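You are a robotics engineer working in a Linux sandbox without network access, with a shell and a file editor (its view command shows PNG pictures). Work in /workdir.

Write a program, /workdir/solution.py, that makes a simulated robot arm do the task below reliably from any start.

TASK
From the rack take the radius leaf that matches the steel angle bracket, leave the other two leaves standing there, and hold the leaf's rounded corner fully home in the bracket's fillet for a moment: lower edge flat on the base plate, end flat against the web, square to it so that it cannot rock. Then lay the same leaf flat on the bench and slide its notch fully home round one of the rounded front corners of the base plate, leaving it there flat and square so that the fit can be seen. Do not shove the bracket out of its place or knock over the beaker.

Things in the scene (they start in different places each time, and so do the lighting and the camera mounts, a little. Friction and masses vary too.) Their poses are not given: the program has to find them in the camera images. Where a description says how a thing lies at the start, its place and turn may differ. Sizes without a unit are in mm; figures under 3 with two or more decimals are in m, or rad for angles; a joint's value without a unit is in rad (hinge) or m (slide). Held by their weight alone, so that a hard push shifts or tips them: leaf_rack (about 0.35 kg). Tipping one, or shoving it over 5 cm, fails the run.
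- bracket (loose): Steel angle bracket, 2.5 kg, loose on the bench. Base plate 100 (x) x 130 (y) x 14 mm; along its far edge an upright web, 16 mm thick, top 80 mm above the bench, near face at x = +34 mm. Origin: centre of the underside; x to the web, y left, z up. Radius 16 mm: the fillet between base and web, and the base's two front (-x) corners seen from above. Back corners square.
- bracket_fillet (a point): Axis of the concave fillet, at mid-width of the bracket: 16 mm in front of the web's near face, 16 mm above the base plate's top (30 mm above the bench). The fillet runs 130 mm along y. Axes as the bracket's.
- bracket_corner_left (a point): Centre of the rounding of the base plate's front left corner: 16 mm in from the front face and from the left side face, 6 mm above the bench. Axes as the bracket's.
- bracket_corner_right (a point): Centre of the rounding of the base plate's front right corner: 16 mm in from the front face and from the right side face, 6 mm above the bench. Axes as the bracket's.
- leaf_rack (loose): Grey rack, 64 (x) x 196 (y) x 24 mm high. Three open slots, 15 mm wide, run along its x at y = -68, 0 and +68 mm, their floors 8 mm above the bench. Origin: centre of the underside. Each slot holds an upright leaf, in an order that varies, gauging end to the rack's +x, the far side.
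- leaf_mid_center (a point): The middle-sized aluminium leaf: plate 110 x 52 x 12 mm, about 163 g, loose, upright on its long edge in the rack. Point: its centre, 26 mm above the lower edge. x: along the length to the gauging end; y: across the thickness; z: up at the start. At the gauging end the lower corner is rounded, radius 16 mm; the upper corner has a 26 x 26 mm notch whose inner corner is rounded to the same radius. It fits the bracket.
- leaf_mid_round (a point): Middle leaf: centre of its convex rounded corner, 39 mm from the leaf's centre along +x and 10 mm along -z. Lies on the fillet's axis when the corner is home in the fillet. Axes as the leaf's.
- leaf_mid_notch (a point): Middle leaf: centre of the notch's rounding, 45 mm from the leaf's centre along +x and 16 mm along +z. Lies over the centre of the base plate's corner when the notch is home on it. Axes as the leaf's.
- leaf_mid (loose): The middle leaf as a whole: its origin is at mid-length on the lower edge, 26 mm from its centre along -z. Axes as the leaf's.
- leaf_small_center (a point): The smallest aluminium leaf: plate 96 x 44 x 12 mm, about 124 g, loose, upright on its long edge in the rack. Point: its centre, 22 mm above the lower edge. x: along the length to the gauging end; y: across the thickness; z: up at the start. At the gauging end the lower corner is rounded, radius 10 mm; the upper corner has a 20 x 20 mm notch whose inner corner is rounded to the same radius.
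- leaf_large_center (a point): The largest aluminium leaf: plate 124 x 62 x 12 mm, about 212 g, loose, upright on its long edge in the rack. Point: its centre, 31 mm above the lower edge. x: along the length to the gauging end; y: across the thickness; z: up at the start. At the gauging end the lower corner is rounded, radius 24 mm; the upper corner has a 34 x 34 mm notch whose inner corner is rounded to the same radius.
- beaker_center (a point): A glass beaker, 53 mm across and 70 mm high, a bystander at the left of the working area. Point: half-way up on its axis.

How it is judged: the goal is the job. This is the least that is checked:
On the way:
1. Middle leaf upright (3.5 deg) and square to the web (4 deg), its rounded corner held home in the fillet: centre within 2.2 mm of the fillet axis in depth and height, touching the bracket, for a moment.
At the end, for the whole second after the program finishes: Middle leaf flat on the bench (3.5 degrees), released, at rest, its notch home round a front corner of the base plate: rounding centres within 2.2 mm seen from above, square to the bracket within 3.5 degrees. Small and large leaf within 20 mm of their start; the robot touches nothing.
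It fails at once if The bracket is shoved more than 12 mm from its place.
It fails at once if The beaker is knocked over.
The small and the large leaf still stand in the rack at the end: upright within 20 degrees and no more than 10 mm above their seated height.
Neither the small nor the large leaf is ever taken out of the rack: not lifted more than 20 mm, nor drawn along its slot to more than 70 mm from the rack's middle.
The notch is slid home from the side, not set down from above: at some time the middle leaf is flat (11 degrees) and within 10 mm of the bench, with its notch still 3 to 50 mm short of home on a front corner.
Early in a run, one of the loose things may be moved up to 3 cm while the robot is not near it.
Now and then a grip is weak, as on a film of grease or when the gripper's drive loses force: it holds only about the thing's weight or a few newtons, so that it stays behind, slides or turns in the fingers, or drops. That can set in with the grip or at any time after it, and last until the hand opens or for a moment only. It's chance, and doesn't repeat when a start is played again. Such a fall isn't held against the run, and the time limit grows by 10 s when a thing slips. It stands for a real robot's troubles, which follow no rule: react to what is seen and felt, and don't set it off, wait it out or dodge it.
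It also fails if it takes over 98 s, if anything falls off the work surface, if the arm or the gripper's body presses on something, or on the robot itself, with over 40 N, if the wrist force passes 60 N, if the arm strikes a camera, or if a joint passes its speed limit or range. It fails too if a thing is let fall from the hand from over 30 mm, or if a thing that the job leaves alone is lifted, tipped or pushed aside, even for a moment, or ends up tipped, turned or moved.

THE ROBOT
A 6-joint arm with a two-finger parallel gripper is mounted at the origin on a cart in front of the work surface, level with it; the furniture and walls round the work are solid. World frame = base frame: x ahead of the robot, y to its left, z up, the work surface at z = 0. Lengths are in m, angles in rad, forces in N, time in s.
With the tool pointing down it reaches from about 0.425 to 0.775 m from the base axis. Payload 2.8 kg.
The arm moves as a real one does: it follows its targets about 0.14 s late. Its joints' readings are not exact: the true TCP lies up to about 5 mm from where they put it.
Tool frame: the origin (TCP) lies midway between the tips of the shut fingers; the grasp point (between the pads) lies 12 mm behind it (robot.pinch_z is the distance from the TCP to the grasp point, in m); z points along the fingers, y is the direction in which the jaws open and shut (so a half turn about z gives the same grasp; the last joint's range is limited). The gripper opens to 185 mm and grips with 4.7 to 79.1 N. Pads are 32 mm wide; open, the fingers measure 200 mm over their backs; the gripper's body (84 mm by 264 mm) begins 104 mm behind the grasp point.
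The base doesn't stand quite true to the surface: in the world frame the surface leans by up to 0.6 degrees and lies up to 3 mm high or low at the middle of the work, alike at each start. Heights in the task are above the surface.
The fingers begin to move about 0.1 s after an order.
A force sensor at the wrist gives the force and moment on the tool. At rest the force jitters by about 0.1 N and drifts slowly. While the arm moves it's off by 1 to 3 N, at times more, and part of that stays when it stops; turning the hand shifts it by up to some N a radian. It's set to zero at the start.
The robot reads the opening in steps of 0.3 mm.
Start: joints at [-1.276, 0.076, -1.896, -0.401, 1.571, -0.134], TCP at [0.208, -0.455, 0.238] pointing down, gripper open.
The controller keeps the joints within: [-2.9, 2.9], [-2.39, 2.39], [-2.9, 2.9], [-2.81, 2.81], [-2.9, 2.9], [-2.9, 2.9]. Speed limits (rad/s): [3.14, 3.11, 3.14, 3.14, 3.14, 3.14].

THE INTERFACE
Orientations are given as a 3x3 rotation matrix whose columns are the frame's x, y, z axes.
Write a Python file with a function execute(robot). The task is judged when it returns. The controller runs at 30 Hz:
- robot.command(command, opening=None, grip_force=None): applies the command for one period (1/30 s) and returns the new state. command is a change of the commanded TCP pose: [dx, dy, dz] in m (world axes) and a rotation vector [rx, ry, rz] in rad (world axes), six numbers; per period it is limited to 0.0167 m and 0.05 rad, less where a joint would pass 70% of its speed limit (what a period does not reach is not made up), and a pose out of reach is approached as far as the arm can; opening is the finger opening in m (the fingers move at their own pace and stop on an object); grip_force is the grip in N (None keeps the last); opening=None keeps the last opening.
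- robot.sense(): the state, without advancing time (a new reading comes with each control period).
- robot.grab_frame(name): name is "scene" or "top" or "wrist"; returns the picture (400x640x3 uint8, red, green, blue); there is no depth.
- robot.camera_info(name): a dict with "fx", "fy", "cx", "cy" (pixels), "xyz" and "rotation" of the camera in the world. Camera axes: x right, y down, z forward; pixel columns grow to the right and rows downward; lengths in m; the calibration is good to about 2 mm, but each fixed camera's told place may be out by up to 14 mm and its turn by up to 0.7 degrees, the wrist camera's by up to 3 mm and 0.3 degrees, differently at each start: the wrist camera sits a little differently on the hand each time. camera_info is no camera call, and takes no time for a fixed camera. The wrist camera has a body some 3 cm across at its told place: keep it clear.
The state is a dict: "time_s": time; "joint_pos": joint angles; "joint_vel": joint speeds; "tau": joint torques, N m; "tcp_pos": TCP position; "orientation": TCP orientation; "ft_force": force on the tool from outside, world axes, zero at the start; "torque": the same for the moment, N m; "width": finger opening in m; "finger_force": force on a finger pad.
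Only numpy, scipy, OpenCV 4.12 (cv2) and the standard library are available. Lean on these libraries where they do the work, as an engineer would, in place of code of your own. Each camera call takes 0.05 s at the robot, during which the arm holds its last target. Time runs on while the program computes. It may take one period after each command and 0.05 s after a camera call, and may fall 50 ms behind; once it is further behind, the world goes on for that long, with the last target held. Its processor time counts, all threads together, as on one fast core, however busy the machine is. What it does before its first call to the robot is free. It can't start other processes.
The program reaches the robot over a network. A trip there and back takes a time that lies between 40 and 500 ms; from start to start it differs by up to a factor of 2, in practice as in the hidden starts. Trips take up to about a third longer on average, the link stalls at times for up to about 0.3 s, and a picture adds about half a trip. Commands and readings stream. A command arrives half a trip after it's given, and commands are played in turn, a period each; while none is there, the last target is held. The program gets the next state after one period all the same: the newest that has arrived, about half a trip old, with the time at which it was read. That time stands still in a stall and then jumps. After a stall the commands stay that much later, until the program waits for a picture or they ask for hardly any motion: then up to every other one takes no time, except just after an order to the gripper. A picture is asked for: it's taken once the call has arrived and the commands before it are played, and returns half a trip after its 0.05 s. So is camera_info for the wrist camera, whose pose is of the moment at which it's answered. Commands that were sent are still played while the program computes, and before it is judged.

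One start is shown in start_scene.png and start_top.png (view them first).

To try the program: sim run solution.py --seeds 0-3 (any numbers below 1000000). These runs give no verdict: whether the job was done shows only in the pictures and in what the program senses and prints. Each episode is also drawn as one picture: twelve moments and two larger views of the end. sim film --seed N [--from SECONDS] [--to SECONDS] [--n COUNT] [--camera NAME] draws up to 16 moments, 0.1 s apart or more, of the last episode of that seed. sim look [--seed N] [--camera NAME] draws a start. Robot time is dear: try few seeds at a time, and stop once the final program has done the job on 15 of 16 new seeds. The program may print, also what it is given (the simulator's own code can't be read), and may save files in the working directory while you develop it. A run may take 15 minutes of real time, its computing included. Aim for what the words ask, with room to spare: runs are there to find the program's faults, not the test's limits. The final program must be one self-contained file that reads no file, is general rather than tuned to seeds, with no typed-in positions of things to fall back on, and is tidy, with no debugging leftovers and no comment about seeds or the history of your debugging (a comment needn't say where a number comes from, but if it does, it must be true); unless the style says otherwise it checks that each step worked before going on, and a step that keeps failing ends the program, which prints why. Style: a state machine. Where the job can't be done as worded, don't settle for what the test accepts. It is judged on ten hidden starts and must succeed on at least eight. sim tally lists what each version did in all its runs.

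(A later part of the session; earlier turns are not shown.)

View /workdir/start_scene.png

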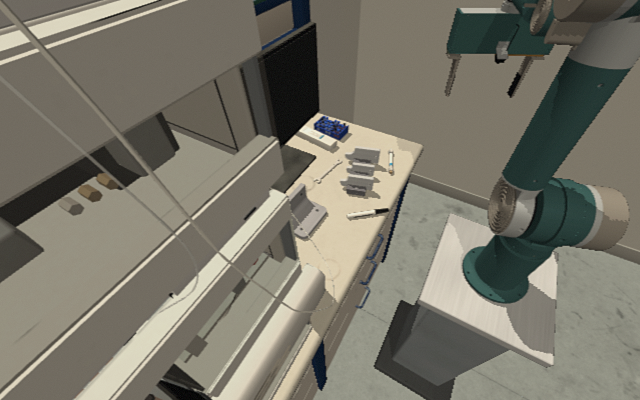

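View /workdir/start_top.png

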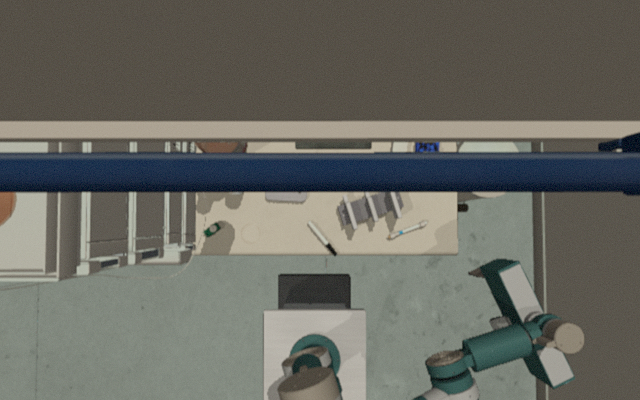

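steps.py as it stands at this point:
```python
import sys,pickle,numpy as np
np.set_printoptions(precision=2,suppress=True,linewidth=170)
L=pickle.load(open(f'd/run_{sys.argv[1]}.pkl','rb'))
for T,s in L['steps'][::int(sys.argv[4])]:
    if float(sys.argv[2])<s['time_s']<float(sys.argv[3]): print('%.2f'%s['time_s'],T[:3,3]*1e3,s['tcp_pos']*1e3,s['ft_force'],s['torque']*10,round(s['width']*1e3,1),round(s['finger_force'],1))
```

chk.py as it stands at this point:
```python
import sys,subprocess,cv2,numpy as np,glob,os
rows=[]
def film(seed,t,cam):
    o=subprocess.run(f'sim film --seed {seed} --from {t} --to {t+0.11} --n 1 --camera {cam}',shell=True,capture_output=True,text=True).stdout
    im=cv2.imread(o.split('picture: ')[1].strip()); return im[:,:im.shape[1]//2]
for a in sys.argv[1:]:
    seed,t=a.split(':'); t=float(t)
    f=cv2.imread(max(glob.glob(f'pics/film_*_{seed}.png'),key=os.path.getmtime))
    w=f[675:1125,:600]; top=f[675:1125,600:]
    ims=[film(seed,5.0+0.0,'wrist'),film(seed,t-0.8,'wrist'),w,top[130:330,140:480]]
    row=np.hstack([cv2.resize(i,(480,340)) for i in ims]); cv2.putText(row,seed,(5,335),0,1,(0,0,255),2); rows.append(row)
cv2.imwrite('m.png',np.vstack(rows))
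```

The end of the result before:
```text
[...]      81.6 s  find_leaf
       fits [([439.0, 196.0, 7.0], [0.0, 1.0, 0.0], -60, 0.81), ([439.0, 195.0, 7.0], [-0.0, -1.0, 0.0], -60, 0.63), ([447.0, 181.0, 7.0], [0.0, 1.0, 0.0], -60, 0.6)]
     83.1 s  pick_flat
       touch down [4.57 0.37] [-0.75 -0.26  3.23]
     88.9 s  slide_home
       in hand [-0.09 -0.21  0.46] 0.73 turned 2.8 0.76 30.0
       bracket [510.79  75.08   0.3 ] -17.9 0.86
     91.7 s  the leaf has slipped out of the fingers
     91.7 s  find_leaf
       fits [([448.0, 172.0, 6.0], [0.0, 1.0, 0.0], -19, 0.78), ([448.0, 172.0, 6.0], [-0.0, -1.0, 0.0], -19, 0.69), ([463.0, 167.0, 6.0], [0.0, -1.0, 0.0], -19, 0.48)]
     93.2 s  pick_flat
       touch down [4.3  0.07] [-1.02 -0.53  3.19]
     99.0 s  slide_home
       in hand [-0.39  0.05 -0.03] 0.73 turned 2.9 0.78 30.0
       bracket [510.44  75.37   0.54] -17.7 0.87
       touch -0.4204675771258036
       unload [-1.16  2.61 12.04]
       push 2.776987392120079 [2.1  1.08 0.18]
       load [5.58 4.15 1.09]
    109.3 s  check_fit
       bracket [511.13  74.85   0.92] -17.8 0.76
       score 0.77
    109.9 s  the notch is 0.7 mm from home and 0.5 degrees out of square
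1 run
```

```bash
cd /workdir && python3 steps.py 398768 90.3 92 2; echo;  python3 steps.py 398768 100.2 102 3
```

```text
90.36 [439.08 175.16  46.59] [440.71 182.01  93.05] [ 0.69  0.62 -1.29] [ 0.48 -0.27  0.13] 51.8 30.0
90.44 [439.08 175.16  34.57] [440.76 179.12  92.54] [ 0.31  1.1  -3.21] [0.23 0.61 0.33] 51.8 30.0
90.51 [439.08 175.16  25.93] [442.4  177.94  92.25] [ 0.64  2.02 -0.37] [ 0.45 -0.3   0.27] 51.8 30.0
90.51 [439.08 175.16  22.62] [442.4  177.94  92.25] [ 0.64  2.02 -0.37] [ 0.45 -0.3   0.27] 51.8 30.0
90.63 [439.08 175.16  22.62] [444.42 177.22  79.42] [ 2.31  1.73 -0.15] [ 0.85 -0.43  0.15] 51.8 30.0
90.70 [439.08 175.16  22.62] [444.05 176.97  66.79] [ 0.38  1.43 -0.95] [ 0.86 -0.48  0.19] 51.8 30.0
90.78 [439.08 175.16  22.62] [441.47 176.22  50.8 ] [ 0.3   1.17 -4.63] [0.59 0.11 0.16] 51.8 30.0
90.86 [439.08 175.16  22.62] [441.26 176.16  43.32] [-0.19  1.82 -1.87] [0.66 0.15 0.14] 51.8 30.0
91.25 [439.13 175.19  22.42] [440.6  176.    24.87] [ 0.22  2.22 -1.71] [ 0.77 -0.29  0.12] 51.8 30.0
91.34 [439.48 175.4   21.09] [440.18 175.9   24.37] [ 0.51  2.05 -1.51] [ 0.87 -0.26  0.2 ] 51.8 30.0
91.41 [440.01 175.7   19.08] [439.84 175.81  23.95] [ 0.32  2.07 -1.52] [ 0.92 -0.28  0.13] 51.8 30.0
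91.48 [440.54 176.01  17.06] [439.55 175.74  23.56] [ 0.5   2.04 -1.47] [ 0.67 -0.22  0.18] 52.1 5.0
91.54 [440.89 176.21  15.73] [439.46 175.72  23.29] [ 0.48  2.08 -1.59] [ 0.85 -0.35  0.27] 52.1 5.0
91.61 [440.94 176.24  15.3 ] [439.55 175.74  22.77] [ 0.71  1.96 -1.42] [ 0.91 -0.35  0.22] 52.1 5.0
91.67 [440.94 176.24  13.84] [439.69 175.77  21.58] [1.12 1.91 0.06] [ 0.62 -0.43 -0.  ] 52.1 5.0
91.74 [440.94 176.24  13.66] [439.67 175.78  19.6 ] [ 0.42  2.33 -0.25] [ 1.08 -0.22  0.1 ] 34.3 0.0
91.80 [440.94 176.24  19.78] [439.38 175.7   17.5 ] [ 0.76  2.01 -0.49] [ 0.84 -0.43  0.09] 13.3 0.0
91.87 [440.94 176.24  30.31] [439.02 175.62  15.54] [ 0.59  2.13 -0.46] [ 0.83 -0.25  0.14] 3.3 0.0
91.92 [440.94 176.24  43.49] [439.   175.61  14.72] [ 0.75  2.37 -0.34] [ 0.92 -0.44  0.07] 1.1 0.0

100.36 [440.47 176.59  19.73] [440.87 177.16  21.92] [ 0.68  2.03 -1.97] [ 0.74 -0.46  0.12] 51.8 30.0
100.49 [440.32 176.56  16.69] [440.66 177.17  21.84] [ 0.79  2.01 -1.91] [ 0.76 -0.49  0.17] 51.8 30.0
100.60 [440.27 176.55  15.57] [440.74 177.21  21.91] [ 0.81  2.18 -1.62] [ 0.77 -0.47  0.11] 52.1 5.0
100.68 [440.27 176.55  13.08] [440.94 177.27  21.44] [ 0.7   1.93 -1.64] [ 0.71 -0.38  0.11] 52.1 5.0
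100.68 [440.27 176.55  10.11] [440.94 177.27  21.44] [ 0.7   1.93 -1.64] [ 0.71 -0.38  0.11] 52.1 5.0
100.68 [440.27 176.55   9.29] [440.94 177.27  21.44] [ 0.7   1.93 -1.64] [ 0.71 -0.38  0.11] 52.1 5.0
100.97 [440.27 176.55   9.29] [439.78 176.98  15.49] [ 0.55  2.32 -1.9 ] [ 0.84 -0.34  0.22] 52.1 5.0
101.09 [440.27 176.55   9.29] [440.16 177.09  15.69] [ 0.73  2.32 -1.77] [ 0.79 -0.2   0.33] 52.1 5.0
101.18 [440.27 176.55   9.29] [440.8  177.23  15.32] [ 0.97  2.57 -1.33] [ 0.86 -0.6   0.13] 52.1 5.0
101.28 [440.27 176.55   9.29] [440.52 177.16  12.62] [ 0.96  2.45 -1.52] [ 0.91 -0.46  0.12] 52.1 5.0
101.40 [440.27 176.55   9.  ] [439.68 176.96   9.51] [ 0.69  2.36 -1.98] [ 0.91 -0.35  0.17] 52.1 5.0
101.50 [440.27 176.55   8.71] [439.83 177.     9.15] [ 0.64  2.31 -1.97] [ 0.86 -0.43  0.17] 52.1 5.0
101.59 [440.27 176.55   8.42] [440.06 177.06   9.34] [ 0.77  2.24 -2.1 ] [ 0.76 -0.43  0.13] 52.1 5.0
101.69 [440.27 176.55   8.13] [440.29 177.11   9.48] [ 0.71  2.07 -1.8 ] [ 0.73 -0.41  0.14] 52.1 5.0
101.78 [440.27 176.55   7.84] [440.3  177.12   9.21] [ 0.63  1.94 -1.75] [ 0.77 -0.37  0.08] 52.1 5.0
101.86 [440.27 176.55   7.55] [440.28 177.12   8.92] [ 0.76  2.07 -1.88] [ 0.8  -0.36  0.07] 52.1 5.0
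101.99 [440.27 176.55   7.26] [440.32 177.12   8.51] [ 0.77  2.1  -1.82] [ 0.74 -0.4   0.13] 52.1 5.0
```

```bash
cd /workdir && awk 'length>120{print FILENAME": "FNR": "length}' solution.py; md5sum solution.py; sim run solution.py --seeds 60-65 | tee r1.txt | grep -v "drawn\|printed\|s  survey$\|s  inspect_\|s  gauge\|s  lay_down"; python3 chk.py $(awk '/^seed .*: /{s=$2+0} /held in/{t[s]=$1} END{for(k in t)print k":"t[k]-0.1}' r1.txt | sort)
```

View /workdir/m.png

```text
b135d54acbe7272ae6e59c9d1aade13c  solution.py
seed 60: ran (48.63 s, 1.31 s of it while the program computed)
  peaks (forces smoothed over 0.04 s; joint_speed as a share of its limit): {'wrist_N': 16.57, 'joint_speed': 0.4}
      9.7 s  pick_upright
     22.0 s  held in the fillet with 8.6 N on the web and 9.8 N on the plate
     29.6 s  find_leaf
     31.1 s  pick_flat
     36.4 s  slide_home
     46.5 s  check_fit
     47.2 s  the notch is 0.0 mm from home and 0.4 degrees out of square
seed 61: ran (54.33 s, 1.25 s of it while the program computed)
  peaks (forces smoothed over 0.04 s; joint_speed as a share of its limit): {'wrist_N': 19.53, 'joint_speed': 0.44}
     10.7 s  pick_upright
     24.7 s  held in the fillet with 7.1 N on the web and 8.5 N on the plate
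     33.3 s  find_leaf
     35.0 s  pick_flat
     40.0 s  slide_home
     52.1 s  check_fit
     52.9 s  the notch is 0.0 mm from home and 0.0 degrees out of square
seed 62: ran (51.15 s, 1.29 s of it while the program computed)
  peaks (forces smoothed over 0.04 s; joint_speed as a share of its limit): {'wrist_N': 19.04, 'joint_speed': 0.48}
      9.6 s  pick_upright
     21.6 s  held in the fillet with 8.5 N on the web and 6.3 N on the plate
     28.8 s  find_leaf
     30.2 s  pick_flat
     36.5 s  slide_home
     49.2 s  check_fit
     49.8 s  the notch is 0.0 mm from home and 0.1 degrees out of square
seed 63: ran (56.19 s, 1.26 s of it while the program computed)
  peaks (forces smoothed over 0.04 s; joint_speed as a share of its limit): {'wrist_N': 17.2, 'joint_speed': 0.54}
     10.2 s  pick_upright
     23.4 s  held in the fillet with 8.4 N on the web and 8.6 N on the plate
     31.8 s  find_leaf
     33.2 s  pick_flat
     39.7 s  slide_home
     54.1 s  check_fit
     54.8 s  the notch is 0.2 mm from home and 0.5 degrees out of square
seed 64: ran (47.64 s, 1.27 s of it while the program computed)
  peaks (forces smoothed over 0.04 s; joint_speed as a share of its limit): {'wrist_N': 16.68, 'joint_speed': 0.41}
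      9.6 s  pick_upright
     21.6 s  held in the fillet with 6.9 N on the web and 6.9 N on the plate
     29.0 s  find_leaf
     30.4 s  pick_flat
     35.9 s  slide_home
     45.6 s  check_fit
     46.3 s  the notch is 0.2 mm from home and 0.8 degrees out of square
seed 65: ran (54.71 s, 1.23 s of it while the program computed)
  peaks (forces smoothed over 0.04 s; joint_speed as a share of its limit): {'wrist_N': 19.21, 'joint_speed': 0.54}
      9.7 s  pick_upright
     23.0 s  held in the fillet with 6.9 N on the web and 6.3 N on the plate
     31.2 s  find_leaf
     32.7 s  pick_flat
     38.5 s  slide_home
     52.6 s  check_fit
     53.3 s  the notch is 0.6 mm from home and 1.3 degrees out of square
6 run
```

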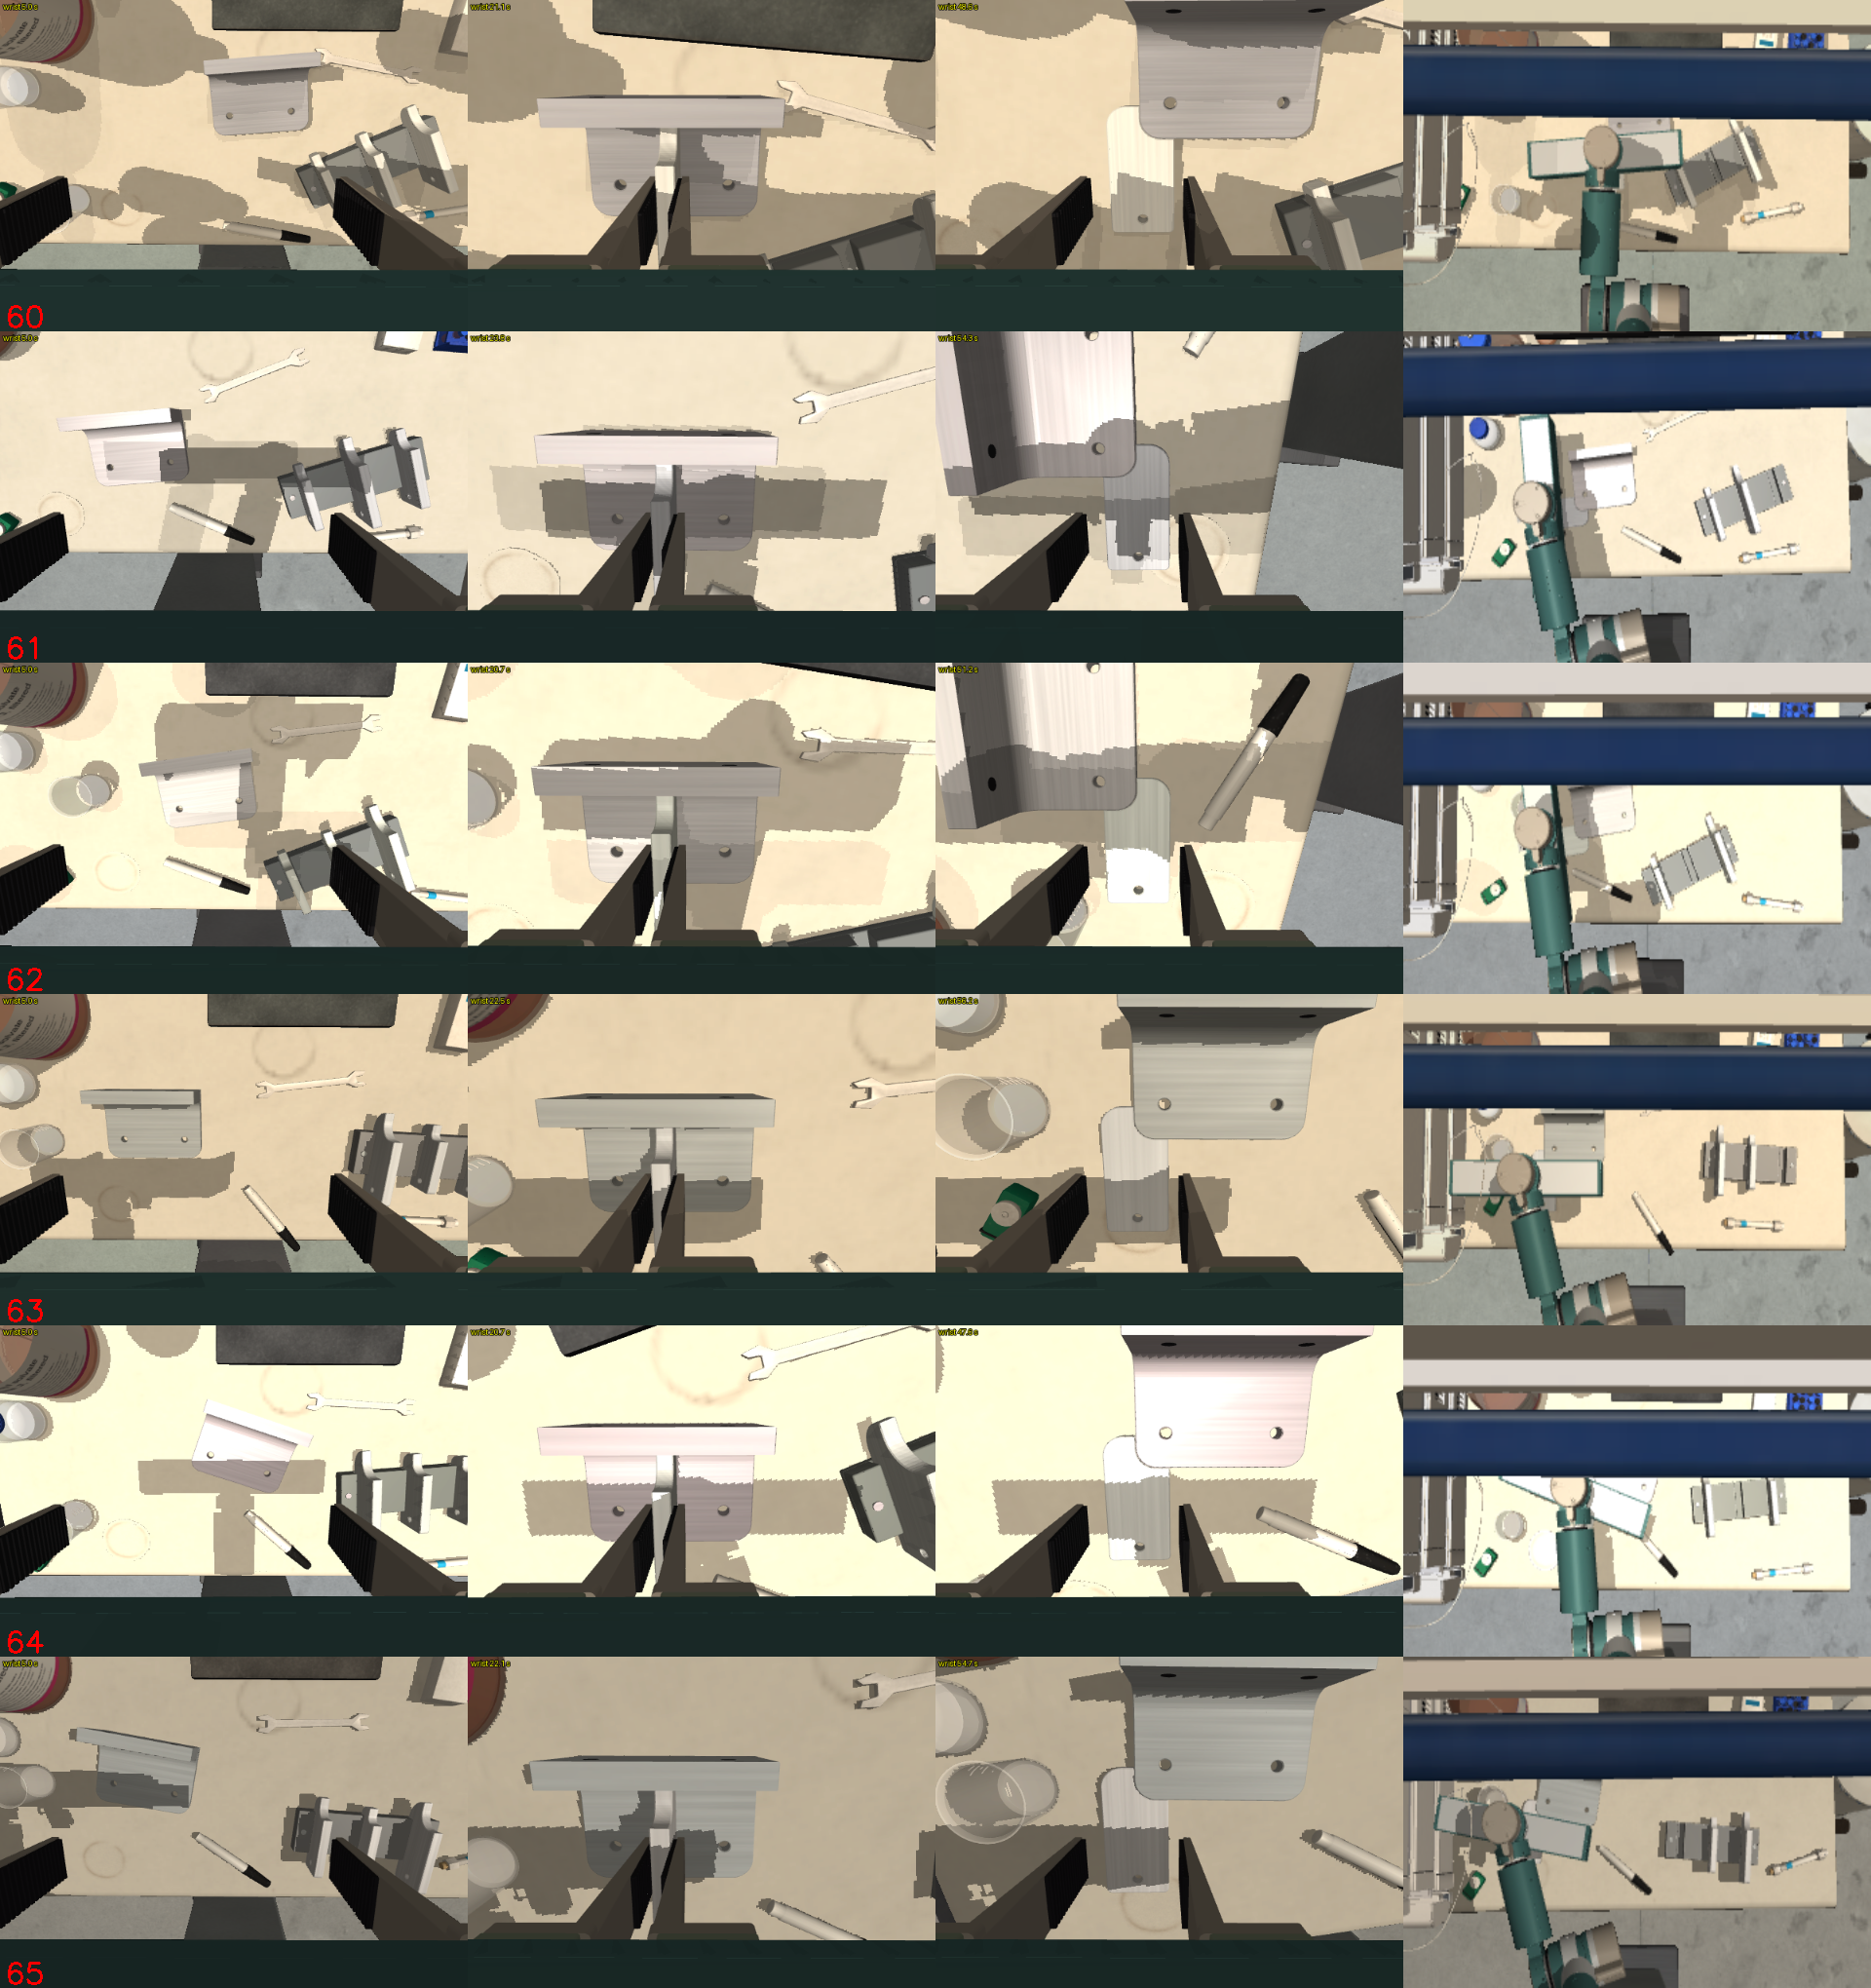

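```bash
cd /workdir && sim run solution.py --seeds 66-70 | tee r2.txt | grep -v "drawn\|printed\|s  survey$\|s  inspect_\|s  gauge\|s  lay_down"; python3 chk.py $(awk '/^seed .*: /{s=$2+0} /held in/{t[s]=$1} END{for(k in t)print k":"t[k]-0.1}' r2.txt | sort)
```

View /workdir/m.png

```text
seed 66: ran (50.36 s, 1.3 s of it while the program computed)
  peaks (forces smoothed over 0.04 s; joint_speed as a share of its limit): {'wrist_N': 15.75, 'joint_speed': 0.34}
     10.0 s  pick_upright
     22.9 s  held in the fillet with 8.4 N on the web and 9.3 N on the plate
     30.3 s  find_leaf
     31.7 s  pick_flat
     37.7 s  slide_home
     48.4 s  check_fit
     49.0 s  the notch is 0.3 mm from home and 0.0 degrees out of square
seed 67: ran (51.28 s, 1.33 s of it while the program computed)
  peaks (forces smoothed over 0.04 s; joint_speed as a share of its limit): {'wrist_N': 16.61, 'joint_speed': 0.27}
     10.2 s  pick_upright
     23.4 s  held in the fillet with 6.6 N on the web and 6.7 N on the plate
     31.2 s  find_leaf
     32.7 s  pick_flat
     39.0 s  slide_home
     49.2 s  check_fit
     49.9 s  the notch is 0.0 mm from home and 0.1 degrees out of square
seed 68: ran (51.85 s, 1.24 s of it while the program computed)
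  peaks (forces smoothed over 0.04 s; joint_speed as a share of its limit): {'wrist_N': 19.38, 'joint_speed': 0.29}
     10.7 s  pick_upright
     24.8 s  held in the fillet with 8.0 N on the web and 6.5 N on the plate
     32.4 s  find_leaf
     34.0 s  pick_flat
     39.5 s  slide_home
     49.7 s  check_fit
     50.4 s  the notch is 0.6 mm from home and 0.3 degrees out of square
seed 69: ran (55.04 s, 1.26 s of it while the program computed)
  peaks (forces smoothed over 0.04 s; joint_speed as a share of its limit): {'wrist_N': 16.53, 'joint_speed': 0.45}
     10.0 s  pick_upright
     23.3 s  held in the fillet with 7.8 N on the web and 8.2 N on the plate
     32.1 s  find_leaf
     33.8 s  pick_flat
     39.7 s  slide_home
     53.0 s  check_fit
     53.6 s  the notch is 0.0 mm from home and 0.1 degrees out of square
seed 70: ran (53.48 s, 1.23 s of it while the program computed)
  peaks (forces smoothed over 0.04 s; joint_speed as a share of its limit): {'wrist_N': 15.68, 'joint_speed': 0.39}
      9.9 s  pick_upright
     23.1 s  held in the fillet with 8.2 N on the web and 9.3 N on the plate
     31.8 s  find_leaf
     33.5 s  pick_flat
     39.8 s  slide_home
     51.5 s  check_fit
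     52.1 s  the notch is 0.0 mm from home and 0.1 degrees out of square
5 run
```

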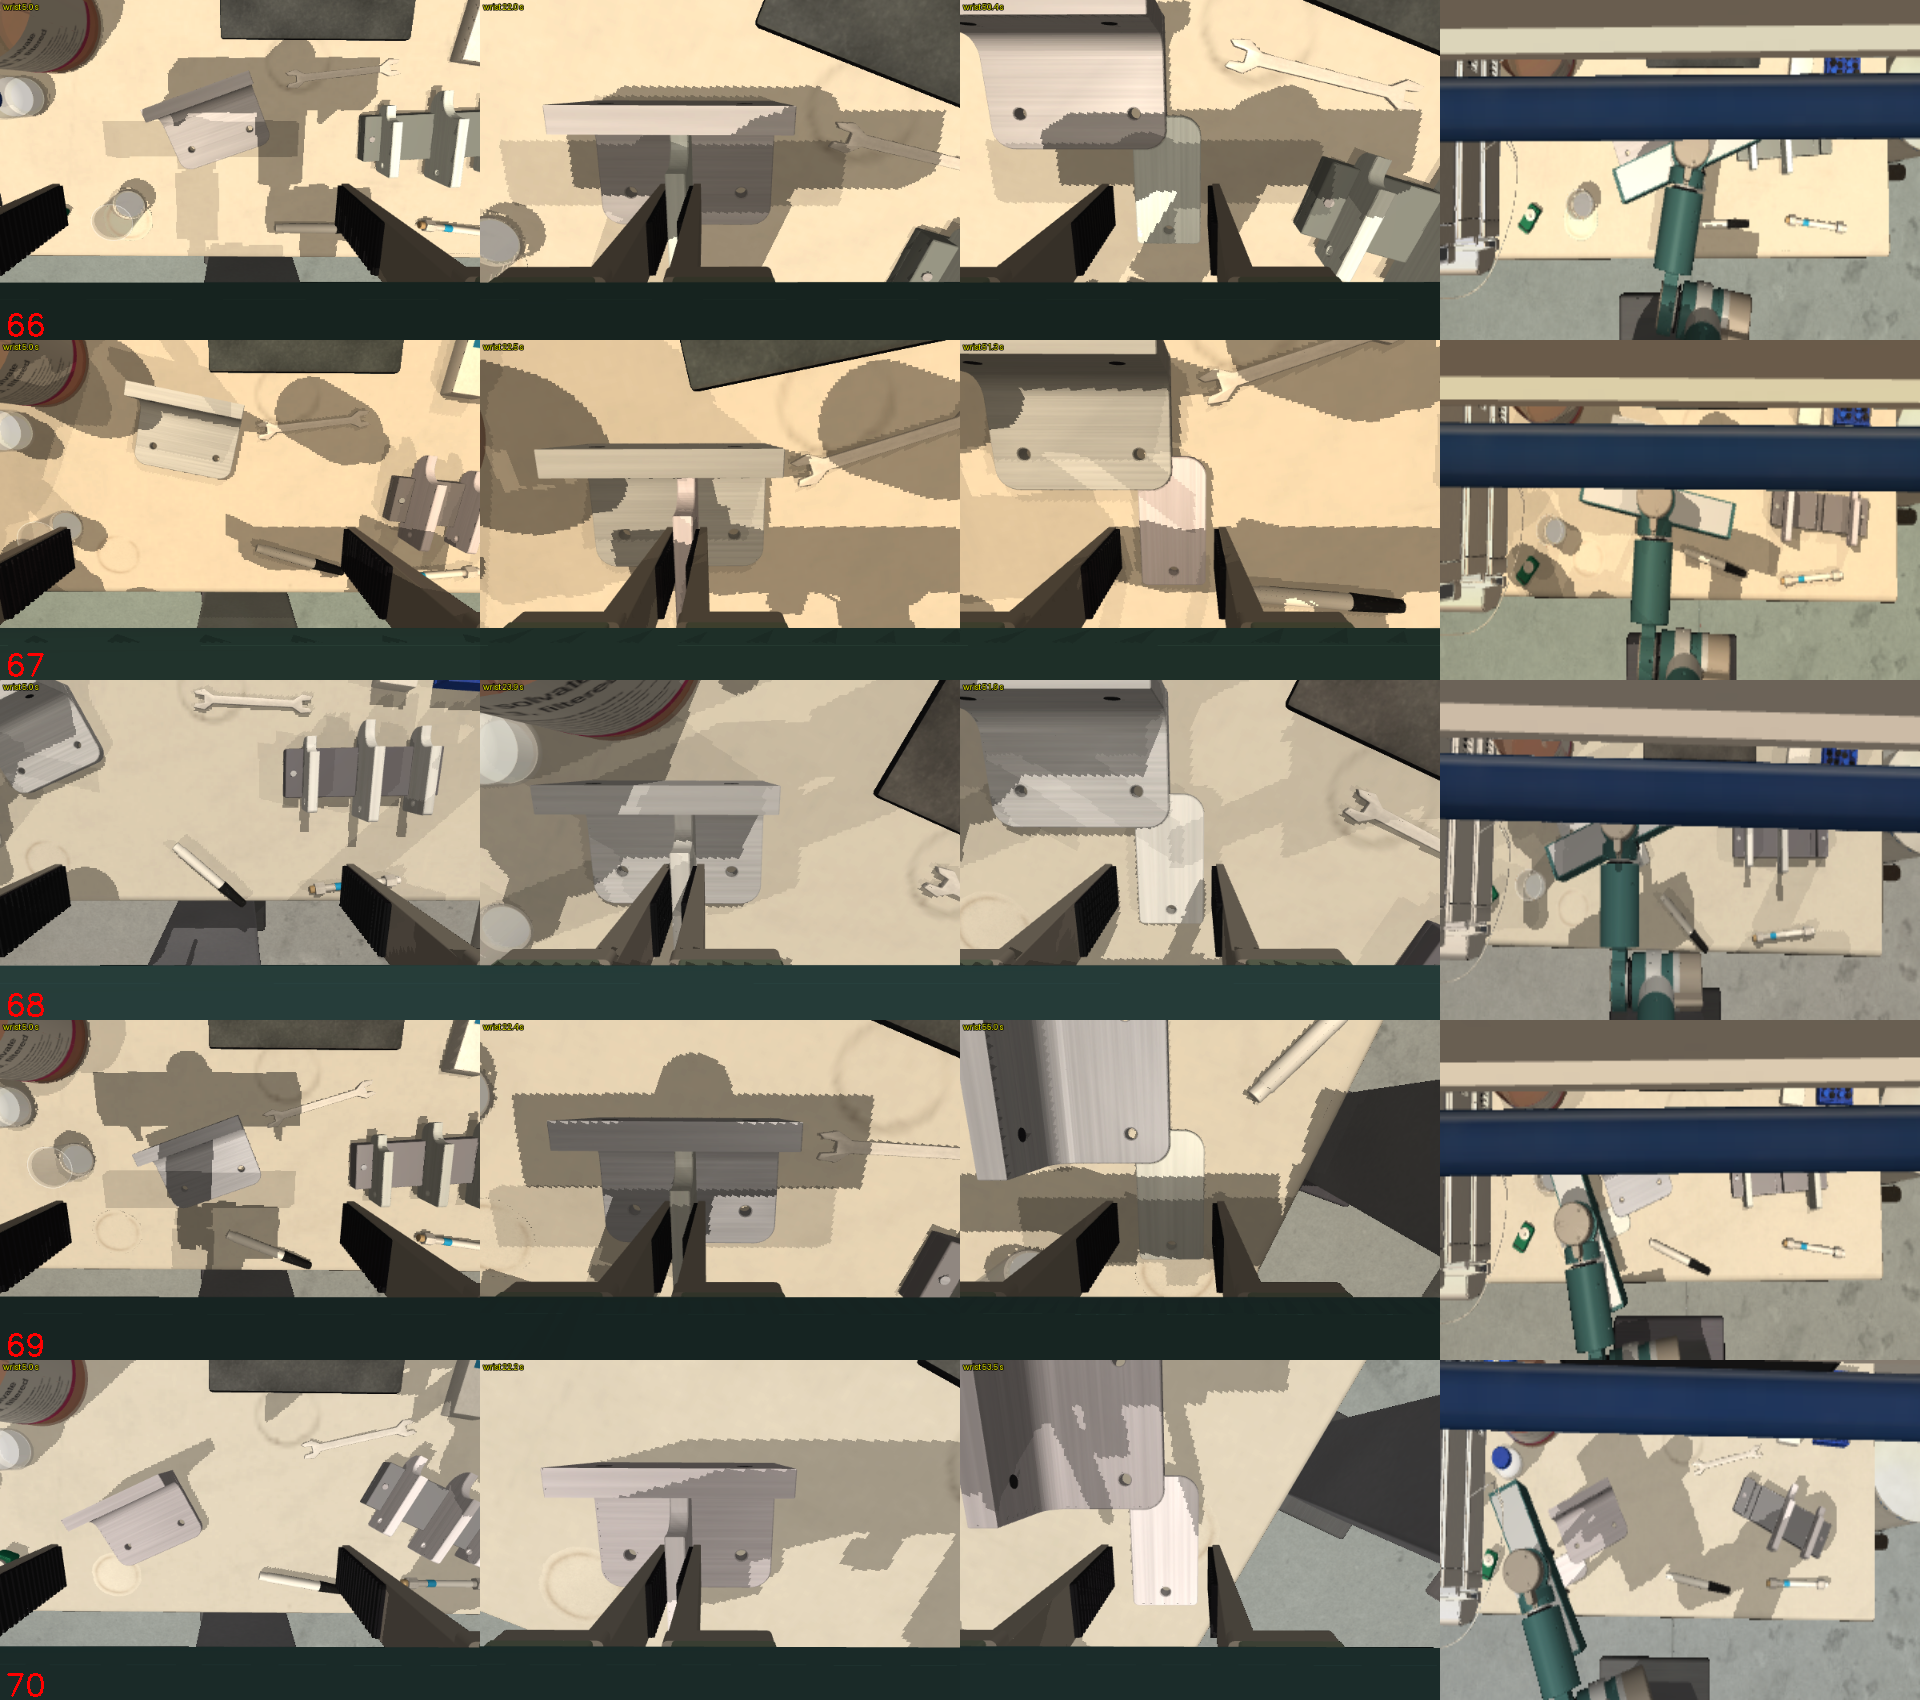

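```bash
cd /workdir && sim run solution.py --seeds 71-75 | tee r3.txt | grep -v "drawn\|printed\|s  survey$\|s  inspect_\|s  gauge\|s  lay_down"; python3 chk.py $(awk '/^seed .*: /{s=$2+0} /held in/{t[s]=$1} END{for(k in t)print k":"t[k]-0.1}' r3.txt | sort); md5sum solution.py; sim tally | tail -25
```

View /workdir/m.png

```text
seed 71: ran (56.23 s, 1.3 s of it while the program computed)
  peaks (forces smoothed over 0.04 s; joint_speed as a share of its limit): {'wrist_N': 18.26, 'joint_speed': 0.32}
     10.5 s  pick_upright
     25.1 s  held in the fillet with 7.2 N on the web and 10.7 N on the plate
     33.0 s  find_leaf
     34.6 s  pick_flat
     41.2 s  slide_home
     54.1 s  check_fit
     54.8 s  the notch is 0.8 mm from home and 0.2 degrees out of square
seed 72: ran (55.3 s, 1.27 s of it while the program computed)
  peaks (forces smoothed over 0.04 s; joint_speed as a share of its limit): {'wrist_N': 16.07, 'joint_speed': 0.44}
     10.2 s  pick_upright
     24.2 s  held in the fillet with 7.9 N on the web and 9.7 N on the plate
     32.2 s  find_leaf
     33.7 s  pick_flat
     40.4 s  slide_home
     53.3 s  check_fit
     53.9 s  the notch is 0.0 mm from home and 0.4 degrees out of square
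seed 73: stopped at 98.01 s: out of time (98.01 s, 2.12 s of it while the program computed)
  peaks (forces smoothed over 0.04 s; joint_speed as a share of its limit): {'wrist_N': 17.69, 'joint_speed': 0.46}
     10.0 s  pick_upright
     24.2 s  held in the fillet with 7.0 N on the web and 9.1 N on the plate
     33.4 s  find_leaf
     34.9 s  pick_flat
     41.3 s  slide_home
     55.7 s  check_fit
     56.4 s  the notch is 3.3 mm from home and 1.0 degrees out of square
     56.4 s  pick_flat
     64.1 s  the bench was not felt
     64.1 s  find_leaf
     65.7 s  pick_askew
     73.5 s  the fingers have no firm hold of the leaf
     74.4 s  search_for_leaf
     78.8 s  pick_flat
     88.5 s  the bench was not felt
     88.5 s  find_leaf
     90.1 s  pick_flat
seed 74: ran (56.75 s, 1.26 s of it while the program computed)
  peaks (forces smoothed over 0.04 s; joint_speed as a share of its limit): {'wrist_N': 19.07, 'joint_speed': 0.44}
     10.8 s  pick_upright
     25.9 s  held in the fillet with 8.0 N on the web and 5.5 N on the plate
     34.8 s  find_leaf
     36.3 s  pick_flat
     41.9 s  slide_home
     54.5 s  check_fit
     55.3 s  the notch is 0.0 mm from home and 0.1 degrees out of square
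seed 75: ran (51.07 s, 1.24 s of it while the program computed)
  peaks (forces smoothed over 0.04 s; joint_speed as a share of its limit): {'wrist_N': 15.69, 'joint_speed': 0.41}
      9.9 s  pick_upright
     23.1 s  held in the fillet with 4.4 N on the web and 12.0 N on the plate
     30.2 s  find_leaf
     31.6 s  pick_flat
     37.3 s  slide_home
     49.1 s  check_fit
     49.7 s  the notch is 0.4 mm from home and 0.1 degrees out of square
5 run
b135d54acbe7272ae6e59c9d1aade13c  solution.py
versions 1-22: 73 runs
version 23, devD.py: 1 runs, on seeds 32; peak wrist force 24 N, highest fall 2 mm, largest shift of a thing to be left alone 3 mm
version 24, devD.py: 1 runs, on seeds 32; peak wrist force 60 N, highest fall 0 mm, largest shift of a thing to be left alone 1 mm
version 25, devD.py: 1 runs, on seeds 32; peak wrist force 22 N, highest fall 0 mm, largest shift of a thing to be left alone 3 mm
version 26, solution.py: 6 runs, on seeds 43-48; peak wrist force 61 N, highest fall 1 mm, largest shift of a thing to be left alone 4 mm
version 27, dev.py: 2 runs, on seeds 46,48; peak wrist force 60 N, highest fall 0 mm, largest shift of a thing to be left alone 5 mm
version 28, dev.py: 2 runs, on seeds 46,48; peak wrist force 15 N, highest fall 0 mm, largest shift of a thing to be left alone 3 mm
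version 29, solution.py: 11 runs, on seeds 49-59; peak wrist force 22 N, highest fall 23 mm, largest shift of a thing to be left alone 2 mm
version 30, devE.py: 1 runs, on seeds 56; peak wrist force 16 N, highest fall 7 mm, largest shift of a thing to be left alone 1 mm
version 31, devE.py: 1 runs, on seeds 56; peak wrist force 16 N, highest fall 10 mm, largest shift of a thing to be left alone 1 mm
version 32, devB.py: 1 runs, on seeds 56; peak wrist force 18 N, highest fall 756 mm, largest shift of a thing to be left alone 923 mm
version 33, devB.py: 1 runs, on seeds 56; peak wrist force 17 N, highest fall 66 mm, largest shift of a thing to be left alone 39 mm
version 34, solution.py as it stands: 16 runs, on seeds 60-75; peak wrist force 20 N, highest fall 1 mm, largest shift of a thing to be left alone 2 mm
```

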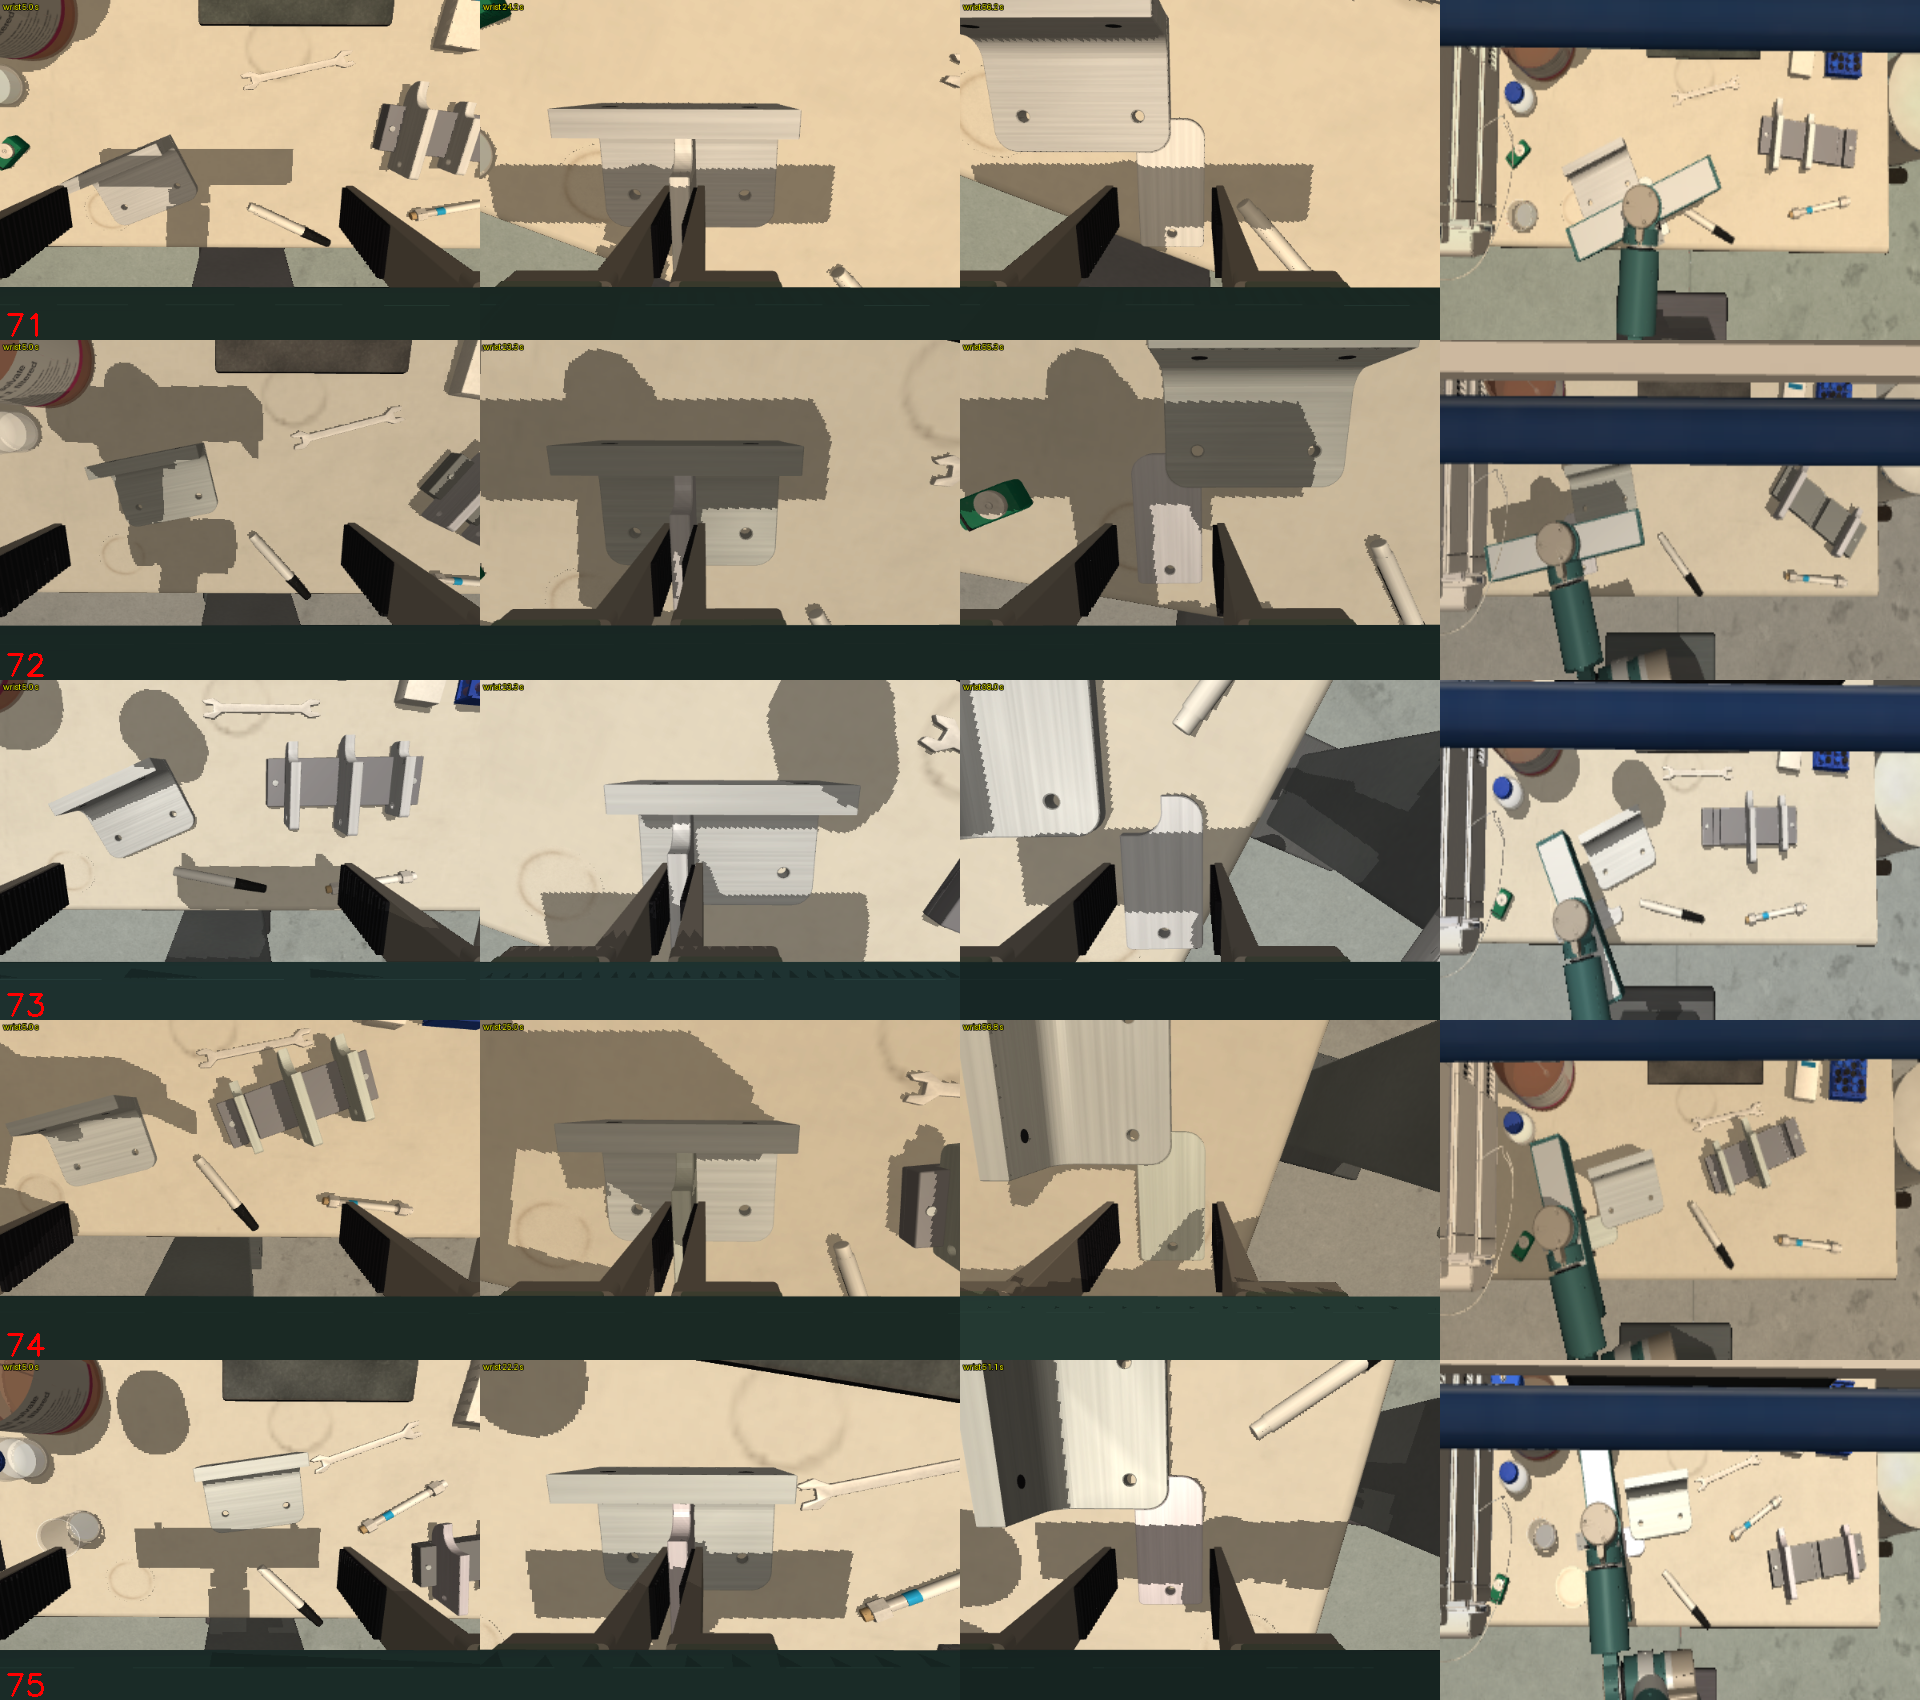

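```bash
cd /workdir && sim film --seed 73 --from 44 --to 78 --n 16 --camera wrist; cp $(ls -t pics/part_*_73.png | head -1) m.png; sim tally | head -5; grep -c . solution.py; grep -n "open(\|pickle\|DBG\|seed" solution.py
```

View /workdir/m.png

```text
picture: /workdir/pics/part_110_73.png
versions 1-22: 73 runs
version 23, devD.py: 1 runs, on seeds 32; peak wrist force 24 N, highest fall 2 mm, largest shift of a thing to be left alone 3 mm
version 24, devD.py: 1 runs, on seeds 32; peak wrist force 60 N, highest fall 0 mm, largest shift of a thing to be left alone 1 mm
version 25, devD.py: 1 runs, on seeds 32; peak wrist force 22 N, highest fall 0 mm, largest shift of a thing to be left alone 3 mm
version 26, solution.py: 6 runs, on seeds 43-48; peak wrist force 61 N, highest fall 1 mm, largest shift of a thing to be left alone 4 mm
1179
```

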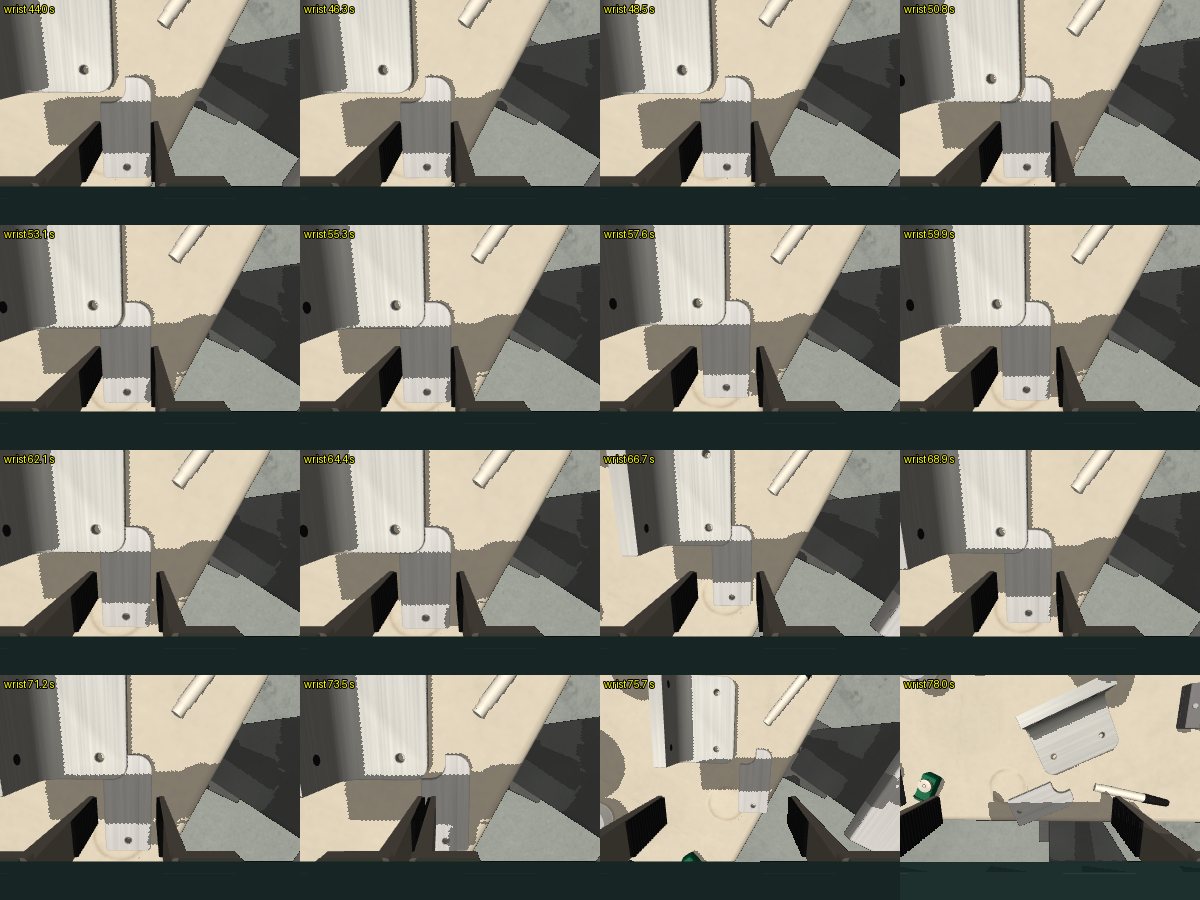

